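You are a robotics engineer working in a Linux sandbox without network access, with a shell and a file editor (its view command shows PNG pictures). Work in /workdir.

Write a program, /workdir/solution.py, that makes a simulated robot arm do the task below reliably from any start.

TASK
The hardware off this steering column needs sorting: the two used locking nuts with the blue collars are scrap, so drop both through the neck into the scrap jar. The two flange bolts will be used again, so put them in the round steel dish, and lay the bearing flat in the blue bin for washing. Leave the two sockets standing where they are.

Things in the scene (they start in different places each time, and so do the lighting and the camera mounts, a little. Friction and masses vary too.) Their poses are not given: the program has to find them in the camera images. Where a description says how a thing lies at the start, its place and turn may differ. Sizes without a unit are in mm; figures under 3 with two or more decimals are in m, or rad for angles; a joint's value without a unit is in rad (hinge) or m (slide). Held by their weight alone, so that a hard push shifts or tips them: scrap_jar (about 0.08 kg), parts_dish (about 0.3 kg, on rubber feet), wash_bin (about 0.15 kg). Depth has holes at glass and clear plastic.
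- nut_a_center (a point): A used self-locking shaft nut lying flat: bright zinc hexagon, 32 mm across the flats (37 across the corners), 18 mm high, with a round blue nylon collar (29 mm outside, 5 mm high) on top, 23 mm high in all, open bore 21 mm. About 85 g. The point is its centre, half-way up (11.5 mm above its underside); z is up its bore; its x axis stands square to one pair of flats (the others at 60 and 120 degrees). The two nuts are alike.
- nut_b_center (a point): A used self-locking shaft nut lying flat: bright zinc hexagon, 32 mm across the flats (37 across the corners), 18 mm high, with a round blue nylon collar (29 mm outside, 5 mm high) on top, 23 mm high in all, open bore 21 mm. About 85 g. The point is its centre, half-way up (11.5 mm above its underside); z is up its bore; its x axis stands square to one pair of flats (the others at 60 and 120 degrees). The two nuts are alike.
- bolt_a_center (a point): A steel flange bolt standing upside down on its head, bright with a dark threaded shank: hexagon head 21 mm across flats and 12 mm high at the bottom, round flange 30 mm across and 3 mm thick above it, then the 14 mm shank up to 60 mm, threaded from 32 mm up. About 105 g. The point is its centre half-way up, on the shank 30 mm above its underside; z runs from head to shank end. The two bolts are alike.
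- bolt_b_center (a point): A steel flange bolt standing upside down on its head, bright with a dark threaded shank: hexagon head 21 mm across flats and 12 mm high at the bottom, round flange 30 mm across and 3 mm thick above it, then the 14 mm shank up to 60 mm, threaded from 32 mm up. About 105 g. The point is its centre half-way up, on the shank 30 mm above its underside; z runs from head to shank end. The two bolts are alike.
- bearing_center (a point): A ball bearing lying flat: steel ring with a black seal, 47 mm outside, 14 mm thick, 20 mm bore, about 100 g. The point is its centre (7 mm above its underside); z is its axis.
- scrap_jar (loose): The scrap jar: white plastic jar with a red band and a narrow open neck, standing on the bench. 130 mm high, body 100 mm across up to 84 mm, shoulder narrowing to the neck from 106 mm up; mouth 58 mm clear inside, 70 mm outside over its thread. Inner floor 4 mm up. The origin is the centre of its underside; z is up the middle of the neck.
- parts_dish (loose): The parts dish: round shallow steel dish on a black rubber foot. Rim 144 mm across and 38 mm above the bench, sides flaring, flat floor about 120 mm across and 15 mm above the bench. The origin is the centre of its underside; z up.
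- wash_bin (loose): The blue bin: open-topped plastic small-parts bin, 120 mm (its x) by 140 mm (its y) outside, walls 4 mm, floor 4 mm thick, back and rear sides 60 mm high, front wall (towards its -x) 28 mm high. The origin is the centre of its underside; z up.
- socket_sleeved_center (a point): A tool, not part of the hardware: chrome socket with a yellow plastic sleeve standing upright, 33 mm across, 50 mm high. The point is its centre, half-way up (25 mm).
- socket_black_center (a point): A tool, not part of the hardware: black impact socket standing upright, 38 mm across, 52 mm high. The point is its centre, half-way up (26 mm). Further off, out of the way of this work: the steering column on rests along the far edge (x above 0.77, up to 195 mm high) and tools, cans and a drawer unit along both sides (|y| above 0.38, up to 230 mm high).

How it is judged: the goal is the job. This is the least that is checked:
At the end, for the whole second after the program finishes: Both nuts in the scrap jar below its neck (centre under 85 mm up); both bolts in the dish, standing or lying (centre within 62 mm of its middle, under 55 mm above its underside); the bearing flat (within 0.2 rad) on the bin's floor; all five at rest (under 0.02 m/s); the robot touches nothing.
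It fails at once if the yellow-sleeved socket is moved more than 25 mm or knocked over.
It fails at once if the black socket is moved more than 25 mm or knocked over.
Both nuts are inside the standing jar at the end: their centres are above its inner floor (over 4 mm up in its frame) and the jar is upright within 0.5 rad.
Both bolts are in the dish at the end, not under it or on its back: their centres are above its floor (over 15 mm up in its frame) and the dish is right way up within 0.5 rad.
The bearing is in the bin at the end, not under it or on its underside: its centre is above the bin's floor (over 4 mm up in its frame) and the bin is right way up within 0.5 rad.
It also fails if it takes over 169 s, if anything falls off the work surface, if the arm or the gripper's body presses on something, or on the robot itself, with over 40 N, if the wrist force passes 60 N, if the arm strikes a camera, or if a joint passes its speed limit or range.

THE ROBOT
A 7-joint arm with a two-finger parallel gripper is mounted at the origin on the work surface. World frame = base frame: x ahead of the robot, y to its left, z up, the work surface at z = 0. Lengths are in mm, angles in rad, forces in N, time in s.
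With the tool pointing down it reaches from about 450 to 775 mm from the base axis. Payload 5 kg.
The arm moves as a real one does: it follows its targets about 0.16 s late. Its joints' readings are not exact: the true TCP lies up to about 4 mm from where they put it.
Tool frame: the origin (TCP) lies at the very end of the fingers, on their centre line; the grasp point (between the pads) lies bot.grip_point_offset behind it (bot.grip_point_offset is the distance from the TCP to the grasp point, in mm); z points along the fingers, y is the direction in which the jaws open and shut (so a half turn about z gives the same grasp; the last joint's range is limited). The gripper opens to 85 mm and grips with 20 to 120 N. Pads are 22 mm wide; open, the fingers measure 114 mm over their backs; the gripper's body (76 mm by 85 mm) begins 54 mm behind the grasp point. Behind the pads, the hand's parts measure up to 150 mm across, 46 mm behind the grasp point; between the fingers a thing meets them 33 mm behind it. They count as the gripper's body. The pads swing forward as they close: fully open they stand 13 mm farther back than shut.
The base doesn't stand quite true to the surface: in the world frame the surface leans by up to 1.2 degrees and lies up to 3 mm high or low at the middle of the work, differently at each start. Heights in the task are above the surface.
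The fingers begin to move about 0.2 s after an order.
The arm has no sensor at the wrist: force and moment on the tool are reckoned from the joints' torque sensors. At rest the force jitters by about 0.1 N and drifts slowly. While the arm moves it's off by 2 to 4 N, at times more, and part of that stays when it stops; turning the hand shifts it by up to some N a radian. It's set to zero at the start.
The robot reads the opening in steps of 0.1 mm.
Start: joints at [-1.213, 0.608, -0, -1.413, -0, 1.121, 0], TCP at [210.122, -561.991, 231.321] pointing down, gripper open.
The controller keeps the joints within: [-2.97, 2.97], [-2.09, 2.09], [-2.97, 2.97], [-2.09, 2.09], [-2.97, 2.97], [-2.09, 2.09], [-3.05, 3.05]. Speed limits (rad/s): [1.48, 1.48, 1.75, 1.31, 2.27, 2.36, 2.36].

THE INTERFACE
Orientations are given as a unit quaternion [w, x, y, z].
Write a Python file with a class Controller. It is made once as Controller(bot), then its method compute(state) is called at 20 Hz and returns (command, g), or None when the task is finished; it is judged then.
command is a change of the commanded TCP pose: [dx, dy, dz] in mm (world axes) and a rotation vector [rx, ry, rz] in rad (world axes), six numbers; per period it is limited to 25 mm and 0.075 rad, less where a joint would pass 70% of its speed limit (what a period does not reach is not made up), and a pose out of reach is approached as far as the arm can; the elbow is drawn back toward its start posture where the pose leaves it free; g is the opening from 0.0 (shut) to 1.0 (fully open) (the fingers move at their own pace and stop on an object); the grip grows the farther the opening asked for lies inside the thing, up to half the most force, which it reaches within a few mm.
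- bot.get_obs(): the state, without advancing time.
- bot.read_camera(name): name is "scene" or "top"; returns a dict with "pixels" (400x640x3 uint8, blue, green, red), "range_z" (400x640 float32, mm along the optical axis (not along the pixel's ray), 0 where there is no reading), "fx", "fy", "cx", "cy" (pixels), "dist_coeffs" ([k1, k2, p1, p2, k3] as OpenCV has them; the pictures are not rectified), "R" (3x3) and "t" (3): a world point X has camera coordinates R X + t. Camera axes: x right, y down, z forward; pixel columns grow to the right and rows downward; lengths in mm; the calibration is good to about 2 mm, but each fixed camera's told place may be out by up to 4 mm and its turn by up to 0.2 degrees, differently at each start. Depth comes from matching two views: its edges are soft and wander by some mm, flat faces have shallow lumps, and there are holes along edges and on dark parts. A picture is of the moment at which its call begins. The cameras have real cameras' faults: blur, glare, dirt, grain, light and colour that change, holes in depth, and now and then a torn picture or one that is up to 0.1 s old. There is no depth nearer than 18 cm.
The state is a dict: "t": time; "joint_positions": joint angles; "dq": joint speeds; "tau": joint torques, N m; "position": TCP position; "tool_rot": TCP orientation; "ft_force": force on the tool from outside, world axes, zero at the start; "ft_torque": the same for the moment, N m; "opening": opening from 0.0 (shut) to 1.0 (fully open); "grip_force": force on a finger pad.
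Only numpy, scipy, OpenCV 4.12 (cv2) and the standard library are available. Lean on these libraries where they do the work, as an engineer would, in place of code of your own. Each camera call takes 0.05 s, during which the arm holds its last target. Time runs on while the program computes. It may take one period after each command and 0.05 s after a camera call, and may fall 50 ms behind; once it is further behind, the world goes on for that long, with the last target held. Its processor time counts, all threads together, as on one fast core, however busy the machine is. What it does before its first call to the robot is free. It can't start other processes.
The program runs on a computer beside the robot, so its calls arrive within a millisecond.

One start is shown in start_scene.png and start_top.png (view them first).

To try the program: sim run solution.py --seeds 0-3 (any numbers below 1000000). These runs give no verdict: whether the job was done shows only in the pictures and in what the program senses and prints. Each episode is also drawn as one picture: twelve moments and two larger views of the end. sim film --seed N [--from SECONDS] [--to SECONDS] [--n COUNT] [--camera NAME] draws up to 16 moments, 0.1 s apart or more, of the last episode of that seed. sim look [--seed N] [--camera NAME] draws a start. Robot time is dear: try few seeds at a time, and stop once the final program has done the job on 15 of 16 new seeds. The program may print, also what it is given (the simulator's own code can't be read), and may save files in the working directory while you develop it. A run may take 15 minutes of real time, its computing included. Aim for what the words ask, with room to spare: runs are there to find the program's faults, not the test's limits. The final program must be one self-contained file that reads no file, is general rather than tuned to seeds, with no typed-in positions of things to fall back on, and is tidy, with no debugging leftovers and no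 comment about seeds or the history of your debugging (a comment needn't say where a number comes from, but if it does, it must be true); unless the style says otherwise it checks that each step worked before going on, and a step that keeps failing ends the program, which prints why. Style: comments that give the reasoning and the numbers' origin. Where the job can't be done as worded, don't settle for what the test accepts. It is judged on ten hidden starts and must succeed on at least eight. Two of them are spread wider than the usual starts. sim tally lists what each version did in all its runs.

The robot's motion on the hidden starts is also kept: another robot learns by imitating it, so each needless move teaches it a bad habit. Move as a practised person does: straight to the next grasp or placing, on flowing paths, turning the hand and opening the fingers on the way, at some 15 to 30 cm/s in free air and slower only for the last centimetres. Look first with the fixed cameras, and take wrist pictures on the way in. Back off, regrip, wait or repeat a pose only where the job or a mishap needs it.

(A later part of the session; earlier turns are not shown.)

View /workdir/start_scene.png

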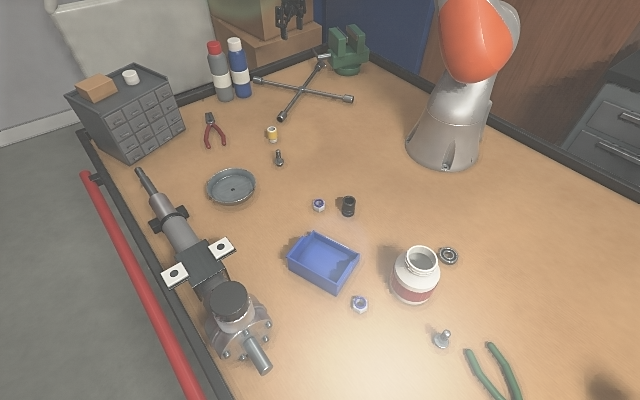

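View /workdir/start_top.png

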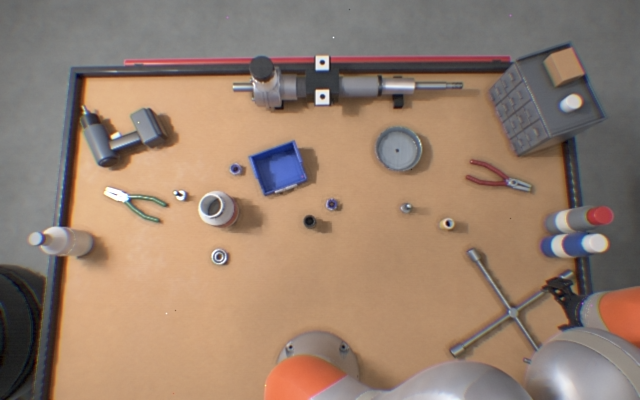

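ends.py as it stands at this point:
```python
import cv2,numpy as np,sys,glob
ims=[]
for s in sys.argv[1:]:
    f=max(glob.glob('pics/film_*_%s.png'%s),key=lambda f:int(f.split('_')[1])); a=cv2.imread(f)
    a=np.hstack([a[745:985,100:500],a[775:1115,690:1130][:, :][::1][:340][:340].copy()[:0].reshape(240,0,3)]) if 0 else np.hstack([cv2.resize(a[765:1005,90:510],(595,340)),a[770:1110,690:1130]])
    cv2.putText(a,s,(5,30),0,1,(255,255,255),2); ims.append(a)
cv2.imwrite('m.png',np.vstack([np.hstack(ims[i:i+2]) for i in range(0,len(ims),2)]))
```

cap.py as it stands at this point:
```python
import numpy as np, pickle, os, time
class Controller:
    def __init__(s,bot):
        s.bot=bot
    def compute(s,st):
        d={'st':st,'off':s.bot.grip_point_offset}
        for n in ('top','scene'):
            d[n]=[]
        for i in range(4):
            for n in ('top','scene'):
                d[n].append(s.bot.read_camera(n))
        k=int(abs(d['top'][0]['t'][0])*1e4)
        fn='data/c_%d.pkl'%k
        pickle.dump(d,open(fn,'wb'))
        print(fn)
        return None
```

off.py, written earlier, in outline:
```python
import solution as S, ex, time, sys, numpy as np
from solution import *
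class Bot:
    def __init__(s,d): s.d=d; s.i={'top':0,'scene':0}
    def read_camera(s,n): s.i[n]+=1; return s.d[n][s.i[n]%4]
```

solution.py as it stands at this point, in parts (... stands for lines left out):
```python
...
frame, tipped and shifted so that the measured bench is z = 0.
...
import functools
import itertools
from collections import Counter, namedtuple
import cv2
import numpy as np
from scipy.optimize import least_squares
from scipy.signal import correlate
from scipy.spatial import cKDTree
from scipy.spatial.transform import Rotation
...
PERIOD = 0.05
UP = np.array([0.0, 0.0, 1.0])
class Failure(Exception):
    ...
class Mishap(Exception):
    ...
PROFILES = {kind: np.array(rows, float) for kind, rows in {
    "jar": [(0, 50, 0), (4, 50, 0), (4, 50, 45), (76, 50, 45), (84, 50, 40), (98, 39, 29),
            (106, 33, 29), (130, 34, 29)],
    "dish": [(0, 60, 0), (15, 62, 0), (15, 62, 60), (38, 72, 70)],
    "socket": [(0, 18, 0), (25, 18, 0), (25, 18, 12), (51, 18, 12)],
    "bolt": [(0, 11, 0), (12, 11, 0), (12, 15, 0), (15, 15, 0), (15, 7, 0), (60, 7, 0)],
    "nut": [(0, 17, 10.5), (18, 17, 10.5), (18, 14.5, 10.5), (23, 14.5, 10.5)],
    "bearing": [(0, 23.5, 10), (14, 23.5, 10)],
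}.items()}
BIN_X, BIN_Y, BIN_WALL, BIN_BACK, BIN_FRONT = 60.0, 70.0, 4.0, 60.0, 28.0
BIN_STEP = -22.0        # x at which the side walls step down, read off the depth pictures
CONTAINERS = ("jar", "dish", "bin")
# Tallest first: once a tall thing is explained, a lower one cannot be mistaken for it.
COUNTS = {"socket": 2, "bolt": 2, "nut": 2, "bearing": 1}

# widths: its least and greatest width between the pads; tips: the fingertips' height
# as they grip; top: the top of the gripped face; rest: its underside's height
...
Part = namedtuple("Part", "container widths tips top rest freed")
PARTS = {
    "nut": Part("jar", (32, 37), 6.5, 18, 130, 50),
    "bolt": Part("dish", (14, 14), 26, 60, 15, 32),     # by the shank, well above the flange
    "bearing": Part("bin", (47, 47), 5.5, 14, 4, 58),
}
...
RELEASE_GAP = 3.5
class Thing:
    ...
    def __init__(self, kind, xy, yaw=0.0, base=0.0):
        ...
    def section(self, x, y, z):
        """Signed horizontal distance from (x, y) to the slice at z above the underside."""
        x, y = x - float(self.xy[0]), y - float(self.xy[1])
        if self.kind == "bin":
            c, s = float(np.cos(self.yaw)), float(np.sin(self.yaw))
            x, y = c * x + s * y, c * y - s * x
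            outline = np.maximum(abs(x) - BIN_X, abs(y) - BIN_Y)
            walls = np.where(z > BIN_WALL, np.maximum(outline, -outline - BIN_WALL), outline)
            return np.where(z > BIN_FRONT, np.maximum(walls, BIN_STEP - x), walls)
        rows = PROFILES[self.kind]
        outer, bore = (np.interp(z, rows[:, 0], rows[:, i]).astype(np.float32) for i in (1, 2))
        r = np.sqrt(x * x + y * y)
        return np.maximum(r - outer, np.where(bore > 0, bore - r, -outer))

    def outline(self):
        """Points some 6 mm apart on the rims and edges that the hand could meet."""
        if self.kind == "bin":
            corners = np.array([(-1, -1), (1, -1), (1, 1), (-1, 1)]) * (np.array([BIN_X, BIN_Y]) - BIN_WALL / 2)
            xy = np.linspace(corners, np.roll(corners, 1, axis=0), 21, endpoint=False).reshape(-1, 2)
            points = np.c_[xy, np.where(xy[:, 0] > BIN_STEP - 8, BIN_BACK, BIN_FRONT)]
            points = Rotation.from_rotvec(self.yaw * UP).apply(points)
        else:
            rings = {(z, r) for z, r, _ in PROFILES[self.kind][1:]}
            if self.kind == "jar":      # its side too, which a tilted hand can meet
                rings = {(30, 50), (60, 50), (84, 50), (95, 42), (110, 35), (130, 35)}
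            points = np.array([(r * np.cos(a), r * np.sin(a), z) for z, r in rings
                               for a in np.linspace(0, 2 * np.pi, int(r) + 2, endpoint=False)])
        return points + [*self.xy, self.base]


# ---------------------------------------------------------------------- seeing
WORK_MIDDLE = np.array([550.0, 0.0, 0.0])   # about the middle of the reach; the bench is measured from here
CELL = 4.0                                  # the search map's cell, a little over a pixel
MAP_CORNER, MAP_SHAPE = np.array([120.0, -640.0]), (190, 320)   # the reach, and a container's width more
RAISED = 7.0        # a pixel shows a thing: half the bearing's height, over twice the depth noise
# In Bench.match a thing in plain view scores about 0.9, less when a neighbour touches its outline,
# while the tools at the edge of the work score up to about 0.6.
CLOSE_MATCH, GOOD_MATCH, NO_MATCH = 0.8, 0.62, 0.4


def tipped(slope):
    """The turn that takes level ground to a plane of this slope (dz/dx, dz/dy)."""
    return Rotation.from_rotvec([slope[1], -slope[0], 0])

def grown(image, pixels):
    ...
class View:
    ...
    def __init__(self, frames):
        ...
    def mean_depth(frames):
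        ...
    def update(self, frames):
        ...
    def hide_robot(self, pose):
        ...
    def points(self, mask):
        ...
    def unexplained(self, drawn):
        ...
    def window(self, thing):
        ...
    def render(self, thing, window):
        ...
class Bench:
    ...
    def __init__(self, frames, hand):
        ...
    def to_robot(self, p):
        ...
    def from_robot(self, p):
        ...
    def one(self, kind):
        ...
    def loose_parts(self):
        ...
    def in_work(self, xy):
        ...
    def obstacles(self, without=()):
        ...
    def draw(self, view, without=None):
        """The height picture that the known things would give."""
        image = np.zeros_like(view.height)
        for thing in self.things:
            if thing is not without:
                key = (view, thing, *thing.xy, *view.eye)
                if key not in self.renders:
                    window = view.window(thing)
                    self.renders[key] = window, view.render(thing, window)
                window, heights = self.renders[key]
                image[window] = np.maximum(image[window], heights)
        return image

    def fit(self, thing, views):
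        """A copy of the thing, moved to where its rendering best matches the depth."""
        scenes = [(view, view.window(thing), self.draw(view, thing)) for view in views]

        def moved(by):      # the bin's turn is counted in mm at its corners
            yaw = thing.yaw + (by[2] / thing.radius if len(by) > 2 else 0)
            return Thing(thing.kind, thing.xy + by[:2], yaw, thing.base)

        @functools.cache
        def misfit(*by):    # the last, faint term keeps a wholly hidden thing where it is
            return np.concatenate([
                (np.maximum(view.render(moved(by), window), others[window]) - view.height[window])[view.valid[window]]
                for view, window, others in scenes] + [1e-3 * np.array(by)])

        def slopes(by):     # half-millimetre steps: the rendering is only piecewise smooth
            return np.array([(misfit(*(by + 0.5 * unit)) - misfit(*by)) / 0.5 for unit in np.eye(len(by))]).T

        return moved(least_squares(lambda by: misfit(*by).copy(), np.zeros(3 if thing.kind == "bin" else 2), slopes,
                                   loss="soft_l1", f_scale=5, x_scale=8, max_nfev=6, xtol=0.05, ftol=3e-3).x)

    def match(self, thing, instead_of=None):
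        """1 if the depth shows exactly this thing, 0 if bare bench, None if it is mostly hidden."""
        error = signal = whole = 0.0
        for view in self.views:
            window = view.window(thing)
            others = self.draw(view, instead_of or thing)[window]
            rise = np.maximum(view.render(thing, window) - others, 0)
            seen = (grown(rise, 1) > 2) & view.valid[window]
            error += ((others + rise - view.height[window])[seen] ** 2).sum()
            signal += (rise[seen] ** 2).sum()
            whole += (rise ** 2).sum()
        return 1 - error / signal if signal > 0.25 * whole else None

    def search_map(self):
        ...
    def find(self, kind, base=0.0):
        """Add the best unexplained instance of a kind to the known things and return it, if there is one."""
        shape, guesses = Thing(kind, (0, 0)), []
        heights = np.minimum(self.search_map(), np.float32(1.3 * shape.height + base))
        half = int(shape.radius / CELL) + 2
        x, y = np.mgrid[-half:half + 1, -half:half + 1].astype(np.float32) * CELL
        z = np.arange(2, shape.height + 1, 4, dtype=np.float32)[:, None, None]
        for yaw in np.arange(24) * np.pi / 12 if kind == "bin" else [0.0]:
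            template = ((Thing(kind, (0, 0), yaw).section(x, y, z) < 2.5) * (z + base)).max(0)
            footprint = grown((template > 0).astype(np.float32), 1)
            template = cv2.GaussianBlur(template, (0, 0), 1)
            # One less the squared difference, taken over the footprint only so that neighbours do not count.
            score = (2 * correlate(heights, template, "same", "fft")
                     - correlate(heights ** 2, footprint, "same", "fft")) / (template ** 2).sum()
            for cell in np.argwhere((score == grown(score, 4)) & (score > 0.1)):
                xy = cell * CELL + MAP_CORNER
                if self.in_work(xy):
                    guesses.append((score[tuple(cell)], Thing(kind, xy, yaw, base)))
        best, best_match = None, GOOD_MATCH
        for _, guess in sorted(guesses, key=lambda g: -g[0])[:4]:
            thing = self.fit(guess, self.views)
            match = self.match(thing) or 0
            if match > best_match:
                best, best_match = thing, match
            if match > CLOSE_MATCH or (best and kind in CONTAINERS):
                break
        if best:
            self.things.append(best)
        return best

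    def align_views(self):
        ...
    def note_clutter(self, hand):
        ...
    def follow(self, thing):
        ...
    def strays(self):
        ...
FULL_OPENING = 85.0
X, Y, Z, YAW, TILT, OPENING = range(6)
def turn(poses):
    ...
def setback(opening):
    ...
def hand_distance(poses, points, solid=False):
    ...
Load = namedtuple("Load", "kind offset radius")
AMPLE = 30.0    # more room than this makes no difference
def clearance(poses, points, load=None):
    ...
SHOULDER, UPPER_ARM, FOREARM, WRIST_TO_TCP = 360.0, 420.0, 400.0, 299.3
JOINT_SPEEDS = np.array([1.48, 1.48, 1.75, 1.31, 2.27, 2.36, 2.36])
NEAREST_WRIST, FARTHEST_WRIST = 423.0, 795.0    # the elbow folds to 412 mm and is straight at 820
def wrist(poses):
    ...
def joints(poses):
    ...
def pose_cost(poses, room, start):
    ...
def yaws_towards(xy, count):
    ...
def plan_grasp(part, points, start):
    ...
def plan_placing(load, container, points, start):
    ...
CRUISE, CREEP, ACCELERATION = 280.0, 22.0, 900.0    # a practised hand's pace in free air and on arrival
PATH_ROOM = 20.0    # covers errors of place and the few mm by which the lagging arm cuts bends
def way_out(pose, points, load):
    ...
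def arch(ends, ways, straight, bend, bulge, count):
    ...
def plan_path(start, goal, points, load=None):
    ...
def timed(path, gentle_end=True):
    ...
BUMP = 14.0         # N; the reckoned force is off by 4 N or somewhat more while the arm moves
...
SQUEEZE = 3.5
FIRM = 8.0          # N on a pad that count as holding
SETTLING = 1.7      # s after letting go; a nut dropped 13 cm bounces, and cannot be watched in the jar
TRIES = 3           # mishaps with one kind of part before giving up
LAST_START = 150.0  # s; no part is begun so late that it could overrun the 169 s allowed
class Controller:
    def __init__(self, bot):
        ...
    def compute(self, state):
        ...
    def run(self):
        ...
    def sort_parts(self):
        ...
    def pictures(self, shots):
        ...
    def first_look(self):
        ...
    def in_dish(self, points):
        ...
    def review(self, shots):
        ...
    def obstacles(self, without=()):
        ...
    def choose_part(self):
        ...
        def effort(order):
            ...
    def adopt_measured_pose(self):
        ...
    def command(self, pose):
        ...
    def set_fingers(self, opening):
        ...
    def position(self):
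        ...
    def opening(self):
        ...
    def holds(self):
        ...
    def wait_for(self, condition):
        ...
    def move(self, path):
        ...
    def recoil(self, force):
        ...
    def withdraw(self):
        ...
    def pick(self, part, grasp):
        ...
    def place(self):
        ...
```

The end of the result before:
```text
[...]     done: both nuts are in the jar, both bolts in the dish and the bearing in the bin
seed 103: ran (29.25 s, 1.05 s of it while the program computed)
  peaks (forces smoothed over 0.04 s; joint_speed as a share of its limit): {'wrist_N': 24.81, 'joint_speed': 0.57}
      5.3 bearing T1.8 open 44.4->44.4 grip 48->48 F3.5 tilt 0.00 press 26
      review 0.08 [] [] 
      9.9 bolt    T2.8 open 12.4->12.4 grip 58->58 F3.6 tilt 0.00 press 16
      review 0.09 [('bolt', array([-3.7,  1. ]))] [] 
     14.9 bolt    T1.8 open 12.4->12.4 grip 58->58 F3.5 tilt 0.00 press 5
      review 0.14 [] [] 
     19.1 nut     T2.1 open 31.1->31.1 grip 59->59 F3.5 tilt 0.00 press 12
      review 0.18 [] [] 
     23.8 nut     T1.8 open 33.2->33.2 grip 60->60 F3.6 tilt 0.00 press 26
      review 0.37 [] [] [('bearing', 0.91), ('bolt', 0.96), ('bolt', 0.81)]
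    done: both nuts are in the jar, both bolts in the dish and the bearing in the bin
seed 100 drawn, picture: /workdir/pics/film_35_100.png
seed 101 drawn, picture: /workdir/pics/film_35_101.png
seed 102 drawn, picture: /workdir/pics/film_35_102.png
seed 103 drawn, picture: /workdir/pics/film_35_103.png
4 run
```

```bash
cd /workdir; export OMP_NUM_THREADS=1 OPENBLAS_NUM_THREADS=1; cat > t8.py <<'E'
from solution import *
import pickle,glob
R={}
for f in glob.glob('data/run*.pkl'):
    L,S,E=pickle.load(open(f,'rb')); b=Bench(S[0][2],S[0][0]['position'])
    for st,pose,fr in S[1:]:
        for v,x in zip(b.views,fr): v.update(x); v.hide_robot(pose)
        for t in b.things:
            if t.kind in PARTS: continue
            m=b.match(t); R.setdefault(t.kind,[]).append(np.nan if m is None else m)
for k,v in R.items(): v=np.array(v); print(k,len(v),'hidden',np.isnan(v).sum(),np.round(np.sort(v)[:8],2),np.nanmedian(v))
E
python3 t8.py
```

```text
jar 79 hidden 0 [0.76 0.78 0.85 0.85 0.89 0.89 0.9  0.91] 0.9871421
dish 79 hidden 0 [0.42 0.48 0.51 0.51 0.52 0.54 0.55 0.55] 0.7743618
bin 79 hidden 0 [0.73 0.73 0.73 0.75 0.75 0.82 0.84 0.84] 0.88363993
socket 158 hidden 13 [0.52 0.57 0.59 0.81 0.82 0.84 0.84 0.84] 0.9462052583694458
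```

```bash
cd /workdir; sed -i 's/0.8, 0.62, 0.4/0.8, 0.62, 0.3/' solution.py; md5sum solution.py; sim run solution.py --seeds 5000-5007 | grep -v -e printed: -e drawn; python3 ends.py $(seq 5000 5007)
```

View /workdir/m.png

```text
f4b892dd9d080b811d8e9e709f837708  solution.py
seed 5000: ran (25.58 s, 0.73 s of it while the program computed)
  peaks (forces smoothed over 0.04 s; joint_speed as a share of its limit): {'wrist_N': 18.5, 'joint_speed': 0.57}
    done: both nuts are in the jar, both bolts in the dish and the bearing in the bin
seed 5001: ran (27.88 s, 0.68 s of it while the program computed)
  peaks (forces smoothed over 0.04 s; joint_speed as a share of its limit): {'wrist_N': 20.16, 'joint_speed': 0.58}
    done: both nuts are in the jar, both bolts in the dish and the bearing in the bin
seed 5002: ran (26.92 s, 0.67 s of it while the program computed)
  peaks (forces smoothed over 0.04 s; joint_speed as a share of its limit): {'wrist_N': 24.5, 'joint_speed': 0.56}
    done: both nuts are in the jar, both bolts in the dish and the bearing in the bin
seed 5003: ran (27.13 s, 0.63 s of it while the program computed)
  peaks (forces smoothed over 0.04 s; joint_speed as a share of its limit): {'wrist_N': 28.92, 'joint_speed': 0.57}
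    done: both nuts are in the jar, both bolts in the dish and the bearing in the bin
seed 5004: ran (29.47 s, 1.92 s of it while the program computed)
  peaks (forces smoothed over 0.04 s; joint_speed as a share of its limit): {'wrist_N': 25.38, 'joint_speed': 0.56}
    done: both nuts are in the jar, both bolts in the dish and the bearing in the bin
seed 5005: ran (26.65 s, 0.4 s of it while the program computed)
  peaks (forces smoothed over 0.04 s; joint_speed as a share of its limit): {'wrist_N': 22.87, 'joint_speed': 0.57}
    done: both nuts are in the jar, both bolts in the dish and the bearing in the bin
seed 5006: ran (24.57 s, 0.72 s of it while the program computed)
  peaks (forces smoothed over 0.04 s; joint_speed as a share of its limit): {'wrist_N': 22.58, 'joint_speed': 0.56}
    done: both nuts are in the jar, both bolts in the dish and the bearing in the bin
seed 5007: ran (28.27 s, 0.97 s of it while the program computed)
  peaks (forces smoothed over 0.04 s; joint_speed as a share of its limit): {'wrist_N': 20.0, 'joint_speed': 0.58}
    done: both nuts are in the jar, both bolts in the dish and the bearing in the bin
8 run
```

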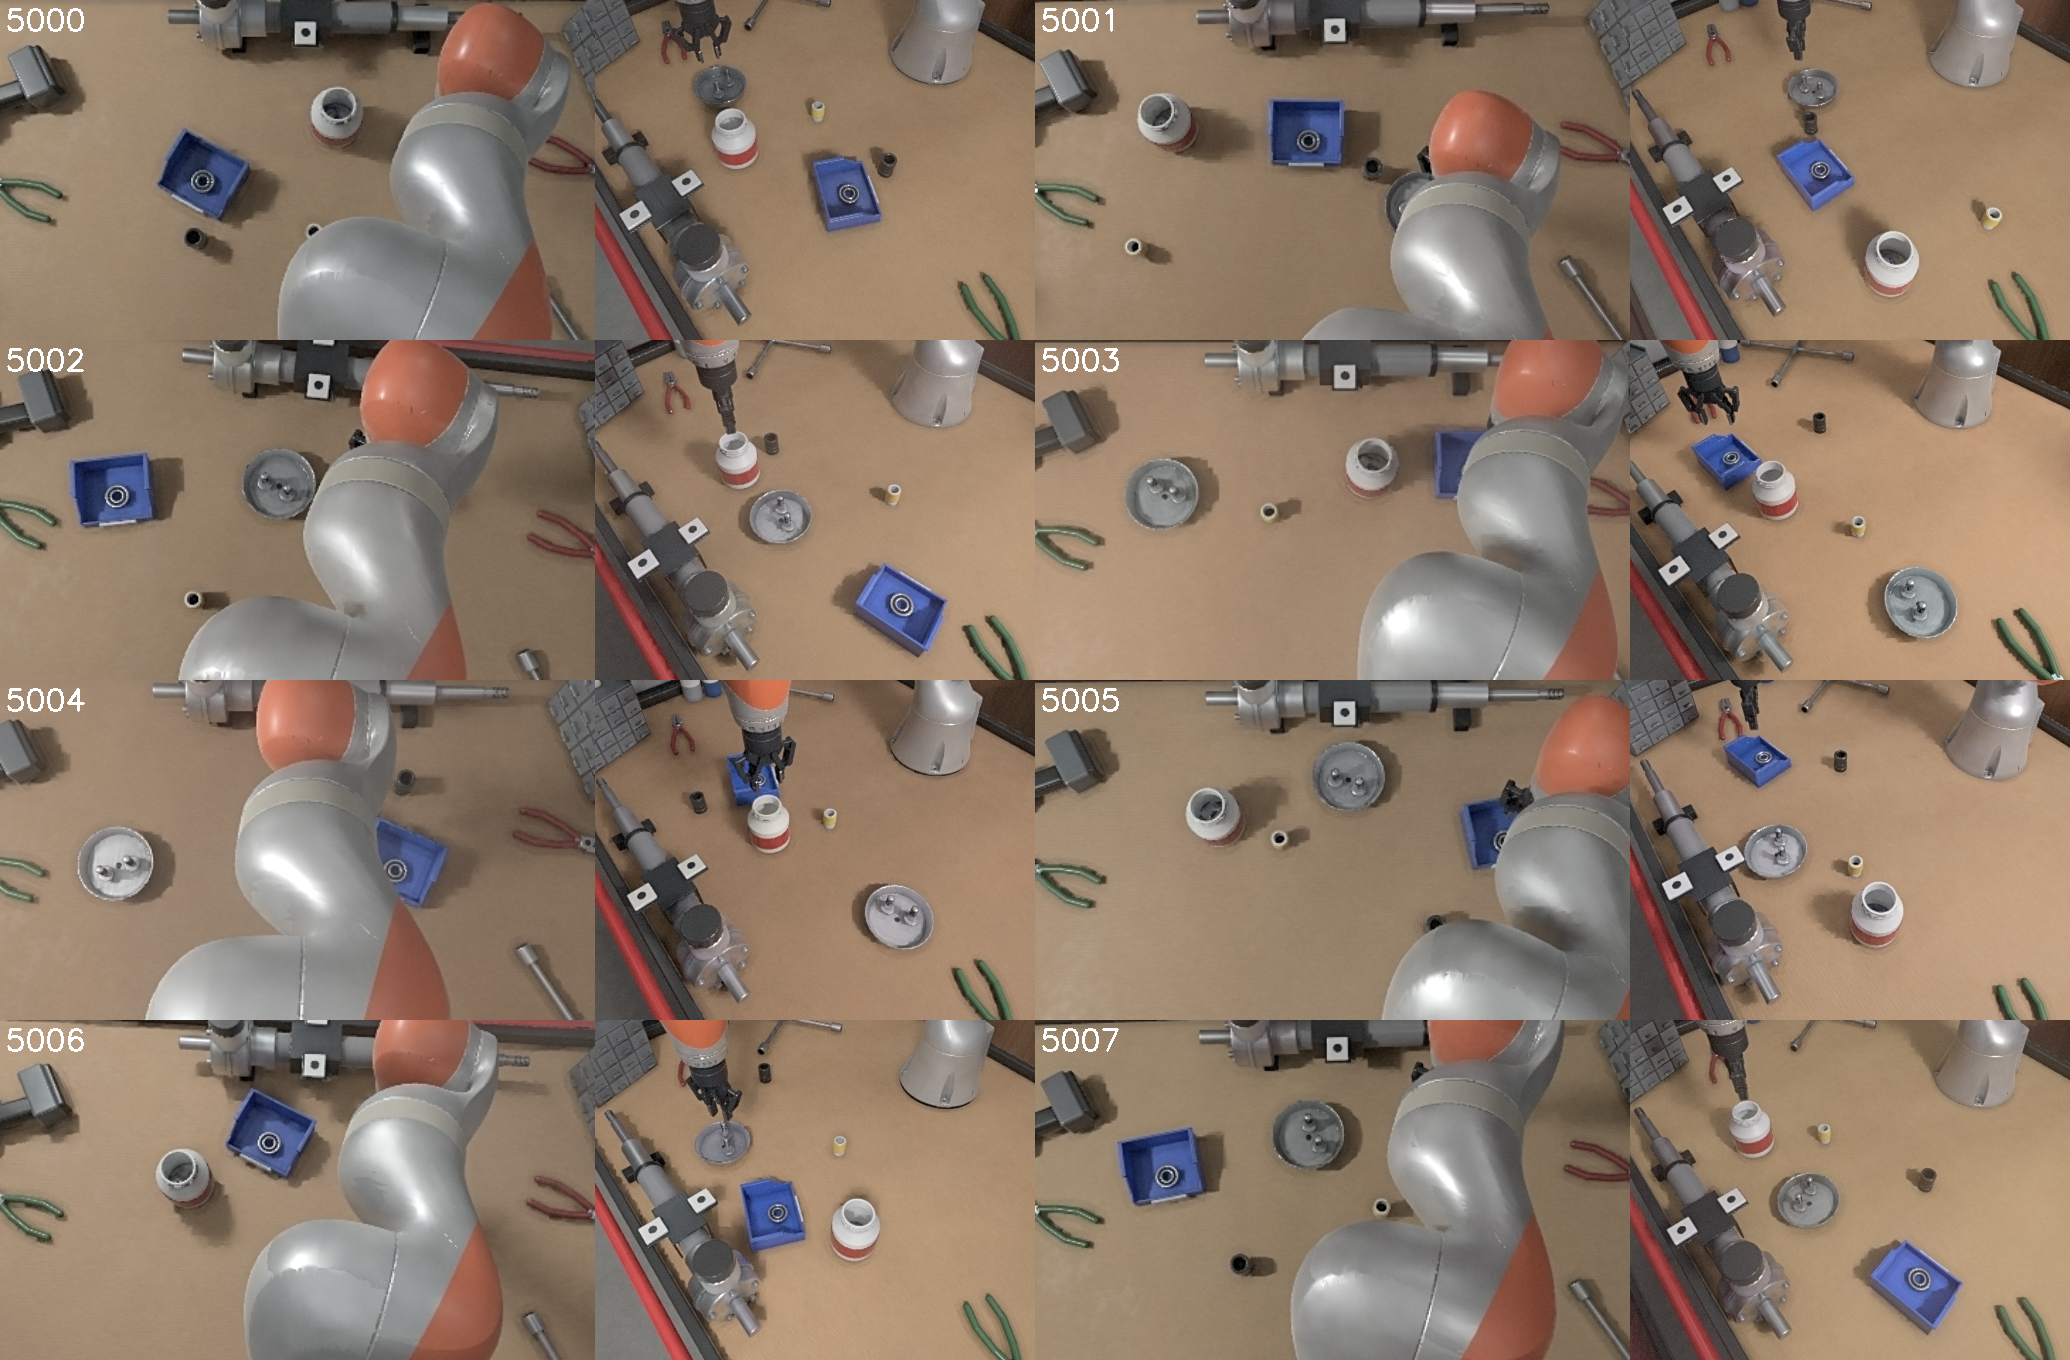

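```bash
cd /workdir; cp $(ls -t pics/film_*_5004.png|head -1) m2.png; sim run solution.py --seeds 5008-5015 | grep -v -e printed: -e drawn; python3 ends.py $(seq 5008 5015)
```

View /workdir/m.png

View /workdir/m2.png

```text
seed 5008: ran (25.23 s, 0.23 s of it while the program computed)
  peaks (forces smoothed over 0.04 s; joint_speed as a share of its limit): {'wrist_N': 22.37, 'joint_speed': 0.57}
    done: both nuts are in the jar, both bolts in the dish and the bearing in the bin
seed 5009: ran (24.66 s, 0.36 s of it while the program computed)
  peaks (forces smoothed over 0.04 s; joint_speed as a share of its limit): {'wrist_N': 26.81, 'joint_speed': 0.57}
    done: both nuts are in the jar, both bolts in the dish and the bearing in the bin
seed 5010: ran (24.72 s, 0.53 s of it while the program computed)
  peaks (forces smoothed over 0.04 s; joint_speed as a share of its limit): {'wrist_N': 21.62, 'joint_speed': 0.58}
    done: both nuts are in the jar, both bolts in the dish and the bearing in the bin
seed 5011: ran (25.02 s, 0.52 s of it while the program computed)
  peaks (forces smoothed over 0.04 s; joint_speed as a share of its limit): {'wrist_N': 28.1, 'joint_speed': 0.56}
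    done: both nuts are in the jar, both bolts in the dish and the bearing in the bin
seed 5012: ran (25.57 s, 0.32 s of it while the program computed)
  peaks (forces smoothed over 0.04 s; joint_speed as a share of its limit): {'wrist_N': 18.57, 'joint_speed': 0.58}
    done: both nuts are in the jar, both bolts in the dish and the bearing in the bin
seed 5013: ran (27.18 s, 0.58 s of it while the program computed)
  peaks (forces smoothed over 0.04 s; joint_speed as a share of its limit): {'wrist_N': 25.74, 'joint_speed': 0.56}
    done: both nuts are in the jar, both bolts in the dish and the bearing in the bin
seed 5014: ran (24.2 s, 0.5 s of it while the program computed)
  peaks (forces smoothed over 0.04 s; joint_speed as a share of its limit): {'wrist_N': 20.23, 'joint_speed': 0.57}
    done: both nuts are in the jar, both bolts in the dish and the bearing in the bin
seed 5015: ran (24.43 s, 1.48 s of it while the program computed)
  peaks (forces smoothed over 0.04 s; joint_speed as a share of its limit): {'wrist_N': 16.58, 'joint_speed': 0.56}
    stopped: a bearing is neither in the bin nor to be seen on the bench
8 run
```

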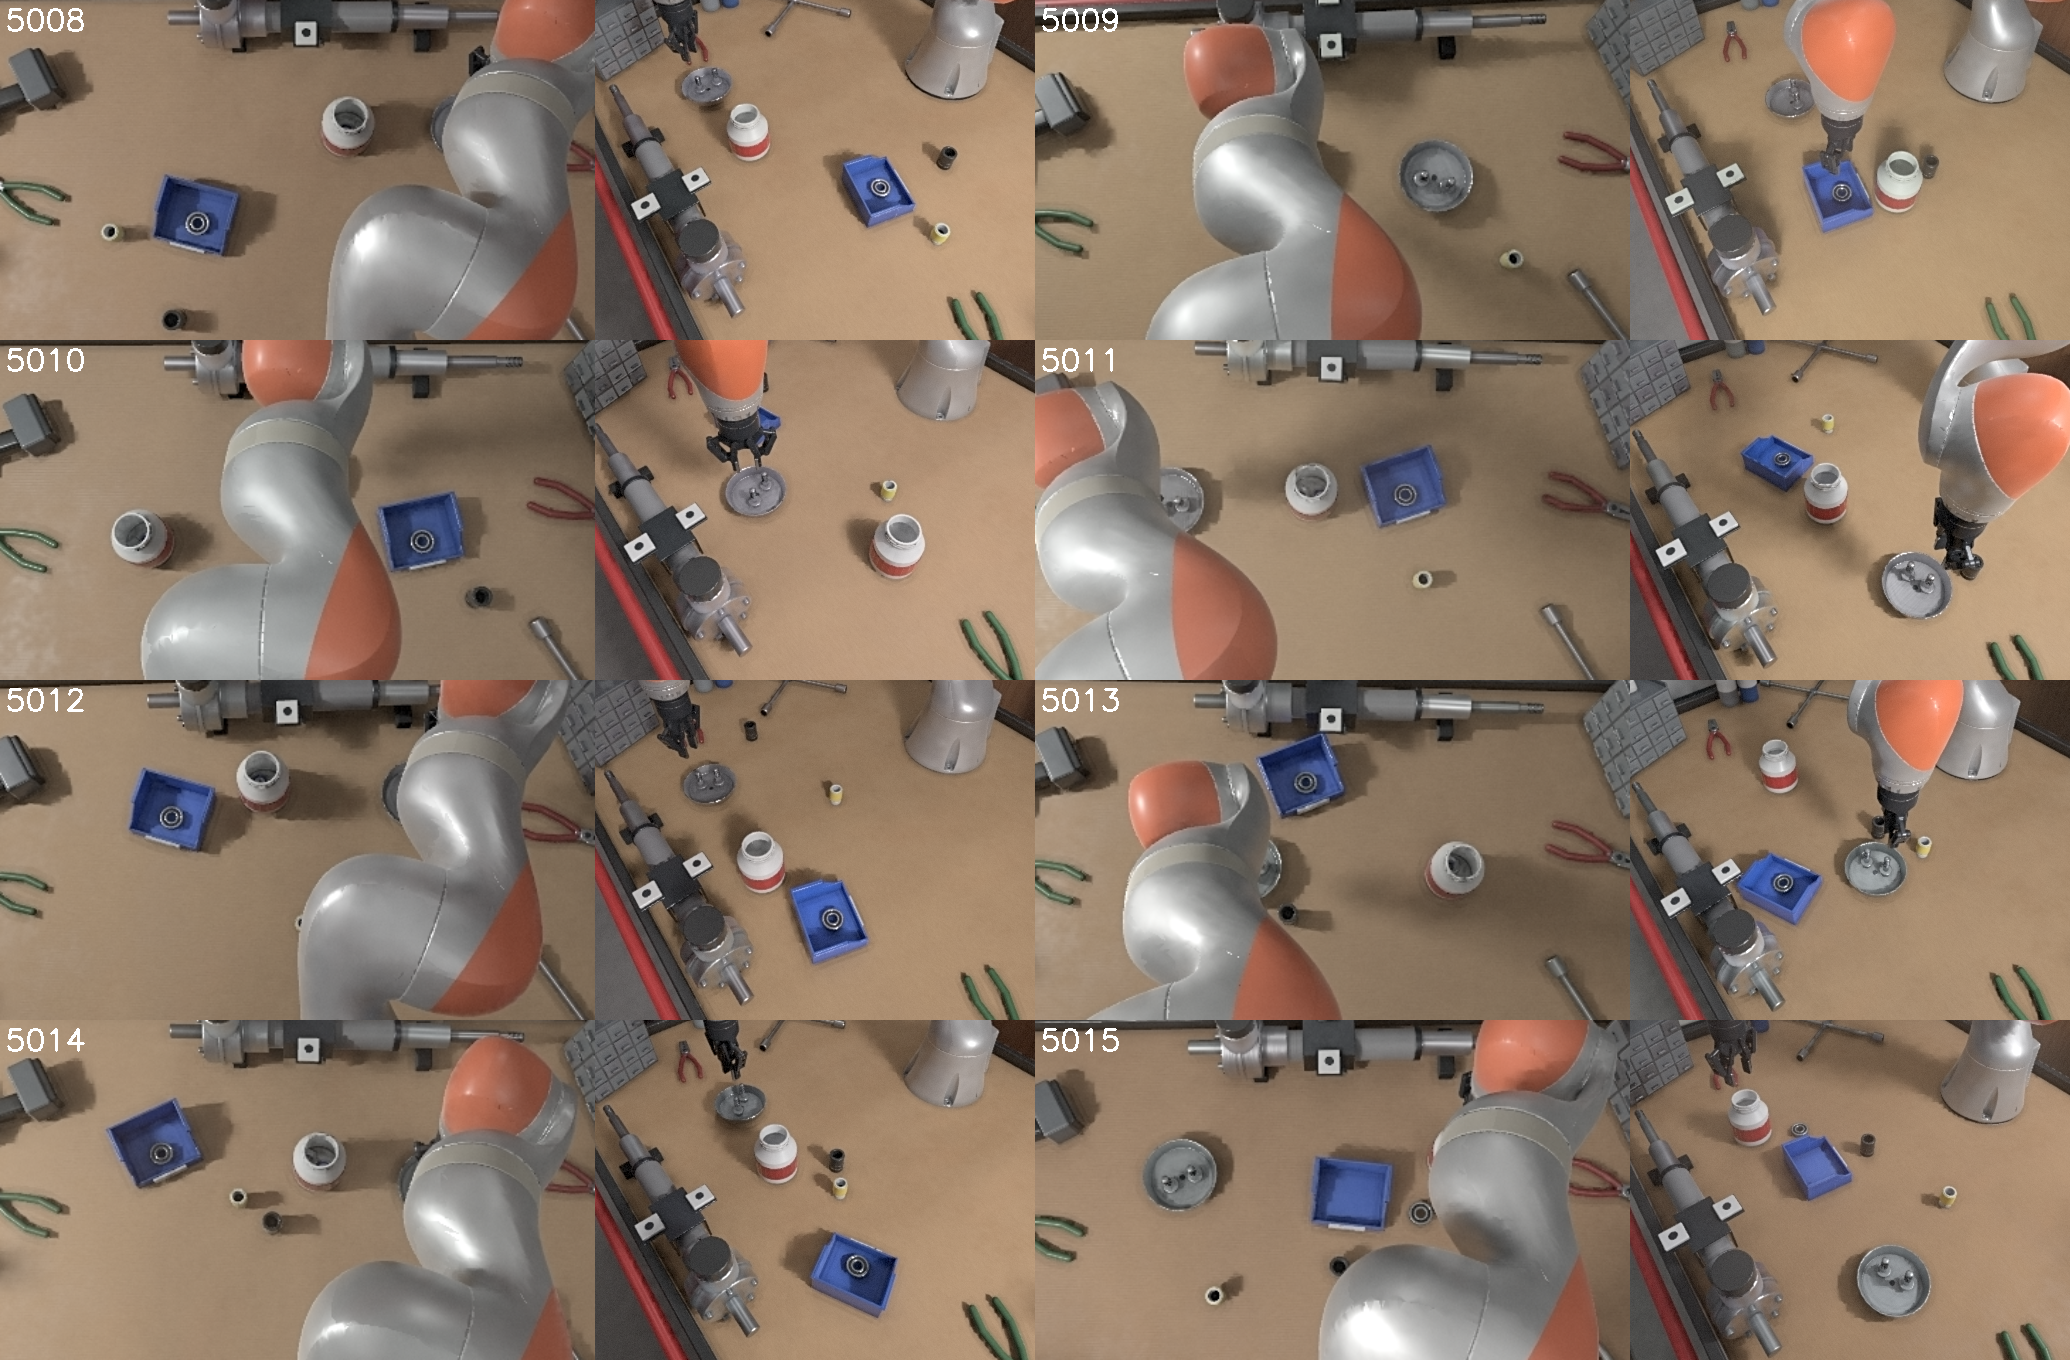

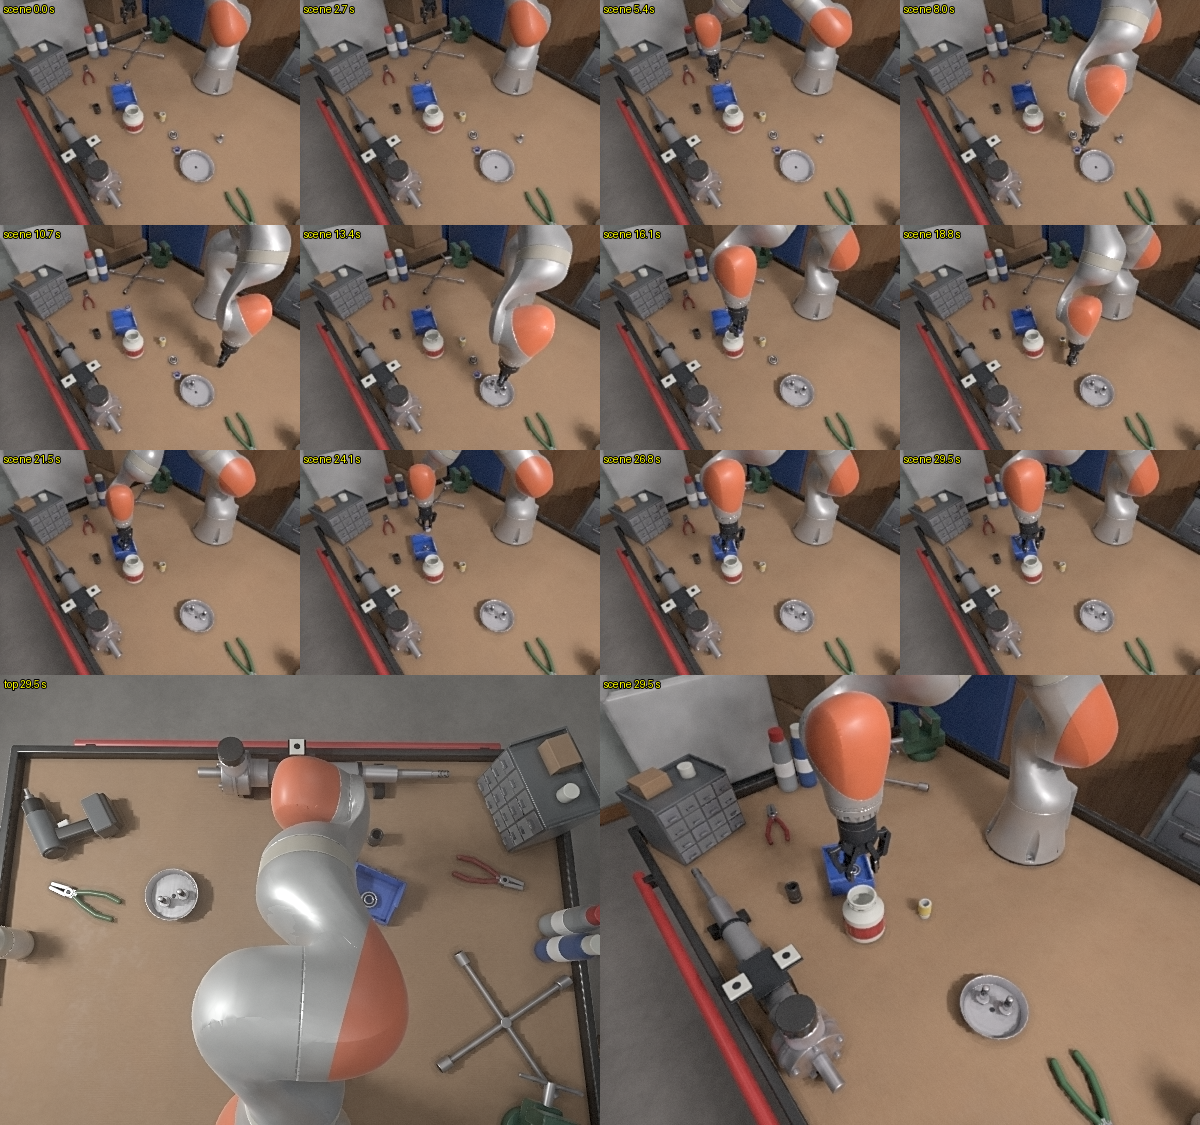

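```bash
cd /workdir; export OMP_NUM_THREADS=1 OPENBLAS_NUM_THREADS=1; for s in 5004 5015; do sim run cap.py --seeds $s >/dev/null; mv data/c_*.pkl data/s$s.pkl; done; cat > t9.py <<'E'
from off import *
om=Bench.match
def m(s,t,i=None):
    r=om(s,t,i); print('   ',t.kind,np.round(t.xy),r); 
    if t.kind in('nut','bearing') and (r or 0)<.8 and abs(t.xy[1])<400 and len(rows)<4:
        row=[]
        for v in s.views:
            w=v.window(Thing('jar',t.xy)) ; w0=v.window(t); w=np.s_[w0[0].start-10:w0[0].start+40,w0[1].start-10:w0[1].start+40]
            M=np.maximum(s.draw(v)[w],v.render(t,w))
            row+=[cv2.applyColorMap(np.clip(x,0,255).astype(np.uint8),cv2.COLORMAP_TURBO) for x in((v.height[w]+8)*3.6,(M+8)*3.6,(v.height[w]-M)*5+128)]
        rows.append(cv2.resize(np.hstack(row),None,fx=6,fy=6,interpolation=0))
    return r
Bench.match=m; rows=[]
for sd in(5004,5015):
    d=ex.load(sd); print(sd); Bench([d['top'][:3],d['scene'][:3]],d['st']['position'])
cv2.imwrite('m.png',np.vstack(rows))
E
python3 t9.py
```

View /workdir/m.png

```text
5004
    jar [582. -35.] 0.971074
    dish [514. 322.] 0.9167006
    bin [ 514. -223.] 0.86252916
    socket [ 679. -239.] 0.9491969
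    socket [445.  28.] 0.8635772
    bolt [319. 300.] 0.9675026
    bolt [ 454. -399.] 0.9586576
    nut [515. 209.] 0.9309053
    nut [ 422. -318.] 0.5923445
    nut [469. 137.] 0.6776527
    nut [518. 545.] 0.41822928
    nut [510. 510.] 0.39764524
    bearing [ 424. -319.] 0.09006256
    bearing [ 337. -468.] -0.46191502
    bearing [ 508. -307.] -1.5006797
    bearing [ 461. -286.] -0.9651098
5015
    jar [ 633. -259.] 0.9801181
    dish [604. 273.] 0.9596298
    bin [561. -57.] 0.9048486
    socket [420. -32.] 0.96919894
    socket [371. 202.] 0.8591576
    bolt [549. 168.] 0.9855251
    bolt [ 372. -377.] 0.9747375
    nut [462. 266.] 0.9424076
    nut [ 489. -278.] 0.93372214
    bearing [ 525. -194.] 0.528558
    bearing [ 338. -474.] -0.64064014
    bearing [ 532. -132.] -0.9792597
    bearing [468. 510.] 0.30754483
```

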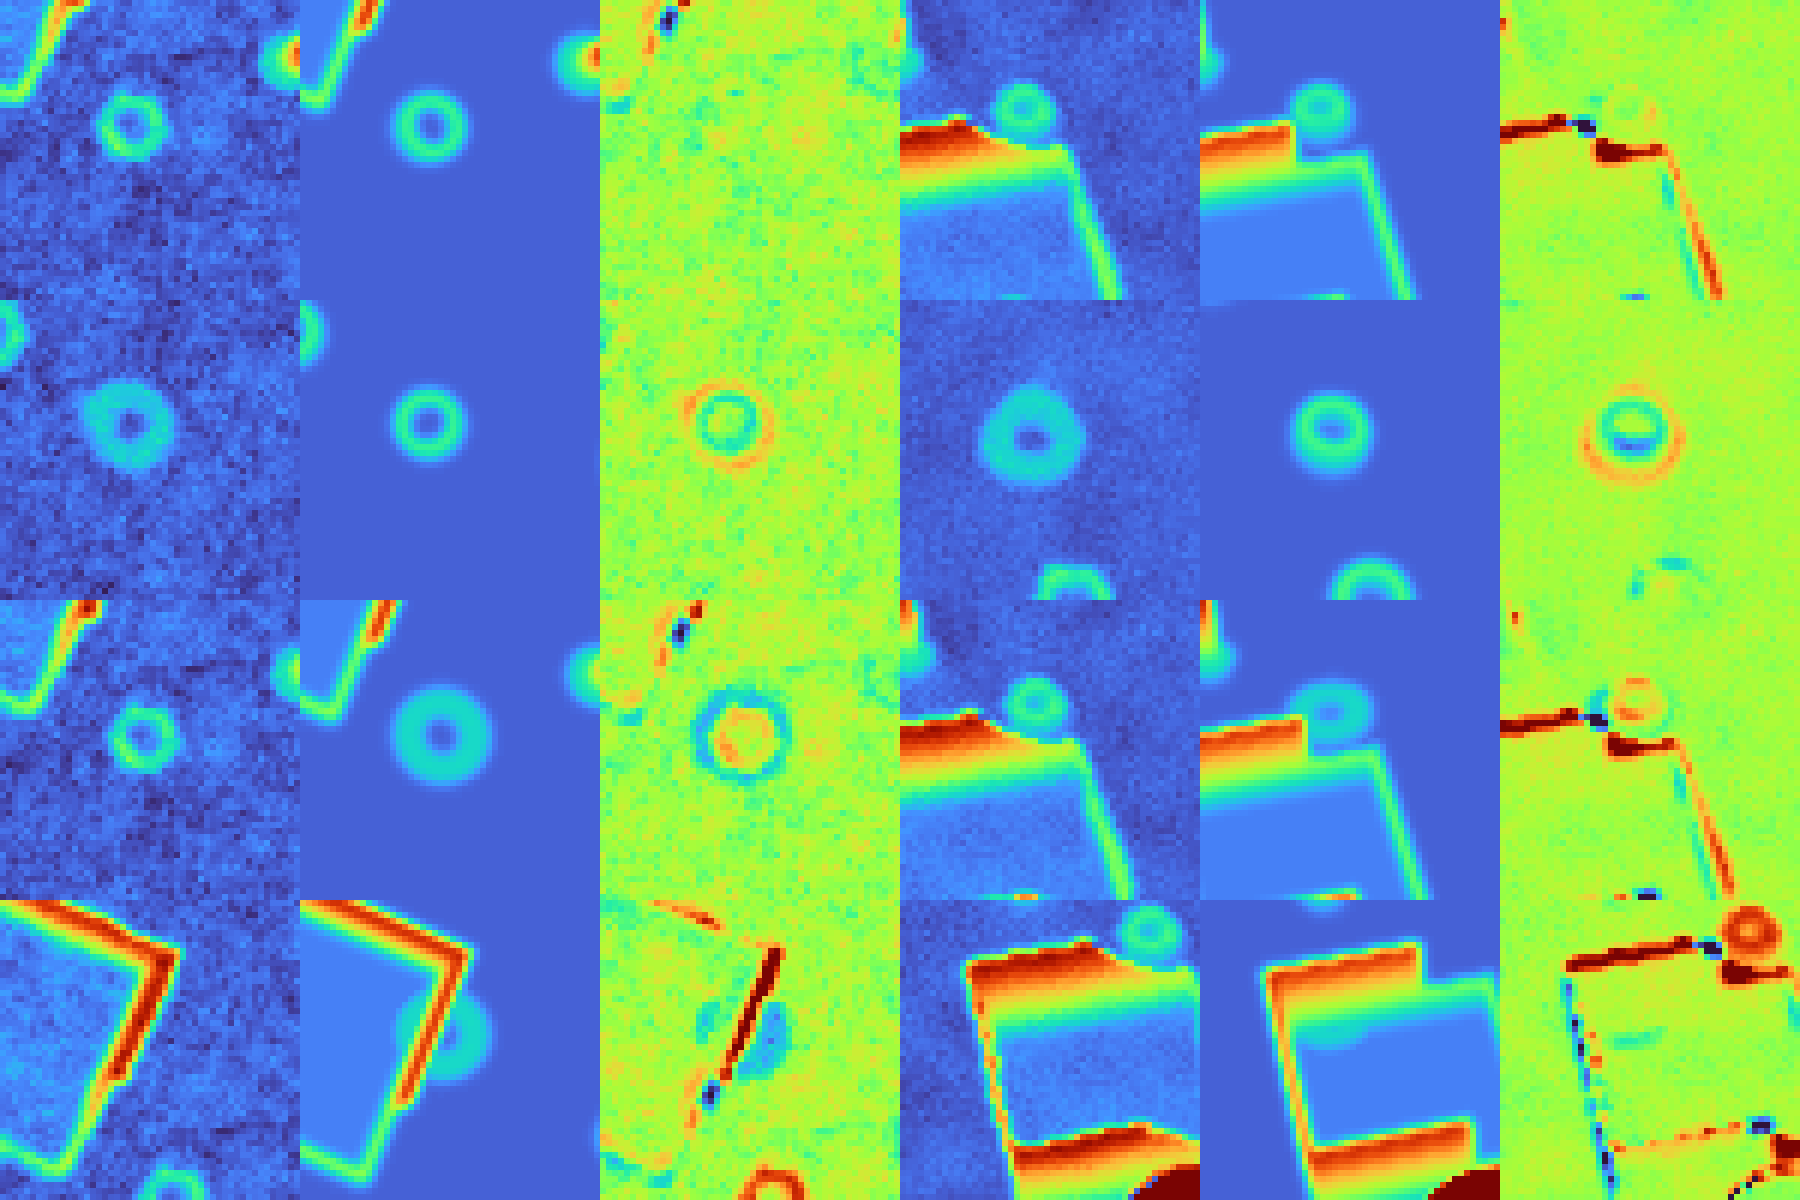

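```bash
cd /workdir; export OMP_NUM_THREADS=1 OPENBLAS_NUM_THREADS=1; (sim run cap.py --seeds 200-239 > cap.log; python3 - <<'E'
import re,os
t=open('/workdir/cap.log').read()
for s,f in re.findall(r'seed (\d+):.*?(data/c_\d+.pkl)',t,re.S): os.rename(f,'data/s%s.pkl'%s)
E
) &
python3 - <<'E'
s=open('solution.py').read()
def rep(a,b):
    global s
    assert s.count(a)==1,a
    s=s.replace(a,b)
rep("BIN_STEP = -22.0        # x at which the side walls step down, read off the depth pictures","BIN_SLOPE = (-45.0, -10.0)      # x between which the side walls rise, read off the depth pictures")
rep('''            return np.where(z > BIN_FRONT, np.maximum(walls, BIN_STEP - x), walls)
''','''            front = np.interp(z, (BIN_FRONT, BIN_BACK), BIN_SLOPE, left=-np.inf).astype(np.float32)
            return np.maximum(walls, front - x)
''')
rep("np.where(xy[:, 0] > BIN_STEP - 8, BIN_BACK, BIN_FRONT)","np.interp(xy[:, 0], BIN_SLOPE, (BIN_FRONT, BIN_BACK))")
rep('''        scenes = [(view, view.window(thing), self.draw(view, thing)) for view in views]
''','''        scenes = [(view, *self.surroundings(view, thing, thing)) for view in views]
''')
rep('''                (np.maximum(view.render(moved(by), window), others[window]) - view.height[window])[view.valid[window]]
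                for view, window, others in scenes]''','''                (np.maximum(view.render(moved(by), window), others) - view.height[window])[usable]
                for view, window, others, usable in scenes]''')
rep('''    def fit(self, thing, views):''','''    def surroundings(self, view, thing, without):
        """A thing's window, the other things' heights in it, and the pixels fit to judge it by.

        Those by a neighbour are not: its edge wanders, and one such pixel outweighs many of a low part.
        """
        window = view.window(thing)
        others = self.draw(view, without)[window]
        return window, others, view.valid[window] & (grown(others, 2) < thing.base + RAISED)

    def fit(self, thing, views):''')
rep('''            window = view.window(thing)
            others = self.draw(view, instead_of or thing)[window]
''','''            window, others, usable = self.surroundings(view, thing, instead_of or thing)
''')
rep("(grown(rise, 1) > 2) & view.valid[window]","(grown(rise, 1) > 2) & usable")
rep('''            if match > best_match:
                best, best_match = thing, match
''','''            # A nut's shape half fits a bearing, so no other kind may fit the same place better.
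            rivals = [Thing(other, thing.xy, base=base) for other in COUNTS if other != kind and kind in COUNTS]
            if match > best_match and all((self.match(rival) or 0) < match for rival in rivals):
                best, best_match = thing, match
''')
rep("            if match > CLOSE_MATCH or (best and","            if best_match > CLOSE_MATCH or (best and")
open('solution.py','w').write(s)
import solution as S
from off import *
B=[]
for sd in (1,2,4,5,7,8,10,11,5004,5015):
    d=ex.load(sd); B.append(Bench([d['top'],d['scene']],d['st']['position']))
def sc(): return np.mean([b.match(b.fit(b.one('bin'),b.views),b.one('bin')) for b in B])
for sl in((-45,-10),(-55,-10),(-55,-5),(-50,-15),(-40,-15),(-60,0),(-45,0)): S.BIN_SLOPE=sl; print(sl,round(sc(),4))
S.BIN_SLOPE=(-45,-10)
for x,y,w in((60,70,4),(60,72,6),(61,71,5),(62,72,6),(60,73,6)): S.BIN_X,S.BIN_Y,S.BIN_WALL=x,y,w; print(x,y,w,round(sc(),4))
E
wait; ls data | grep -c '^s2[0-9][0-9]'
```

```text
(-45, -10) 0.9243
(-55, -10) 0.923
(-55, -5) 0.9235
(-50, -15) 0.9201
(-40, -15) 0.9214
(-60, 0) 0.9194
(-45, 0) 0.9125
60 70 4 0.9243
60 72 6 0.9377
61 71 5 0.9392
62 72 6 0.9401
60 73 6 0.9375
40
```

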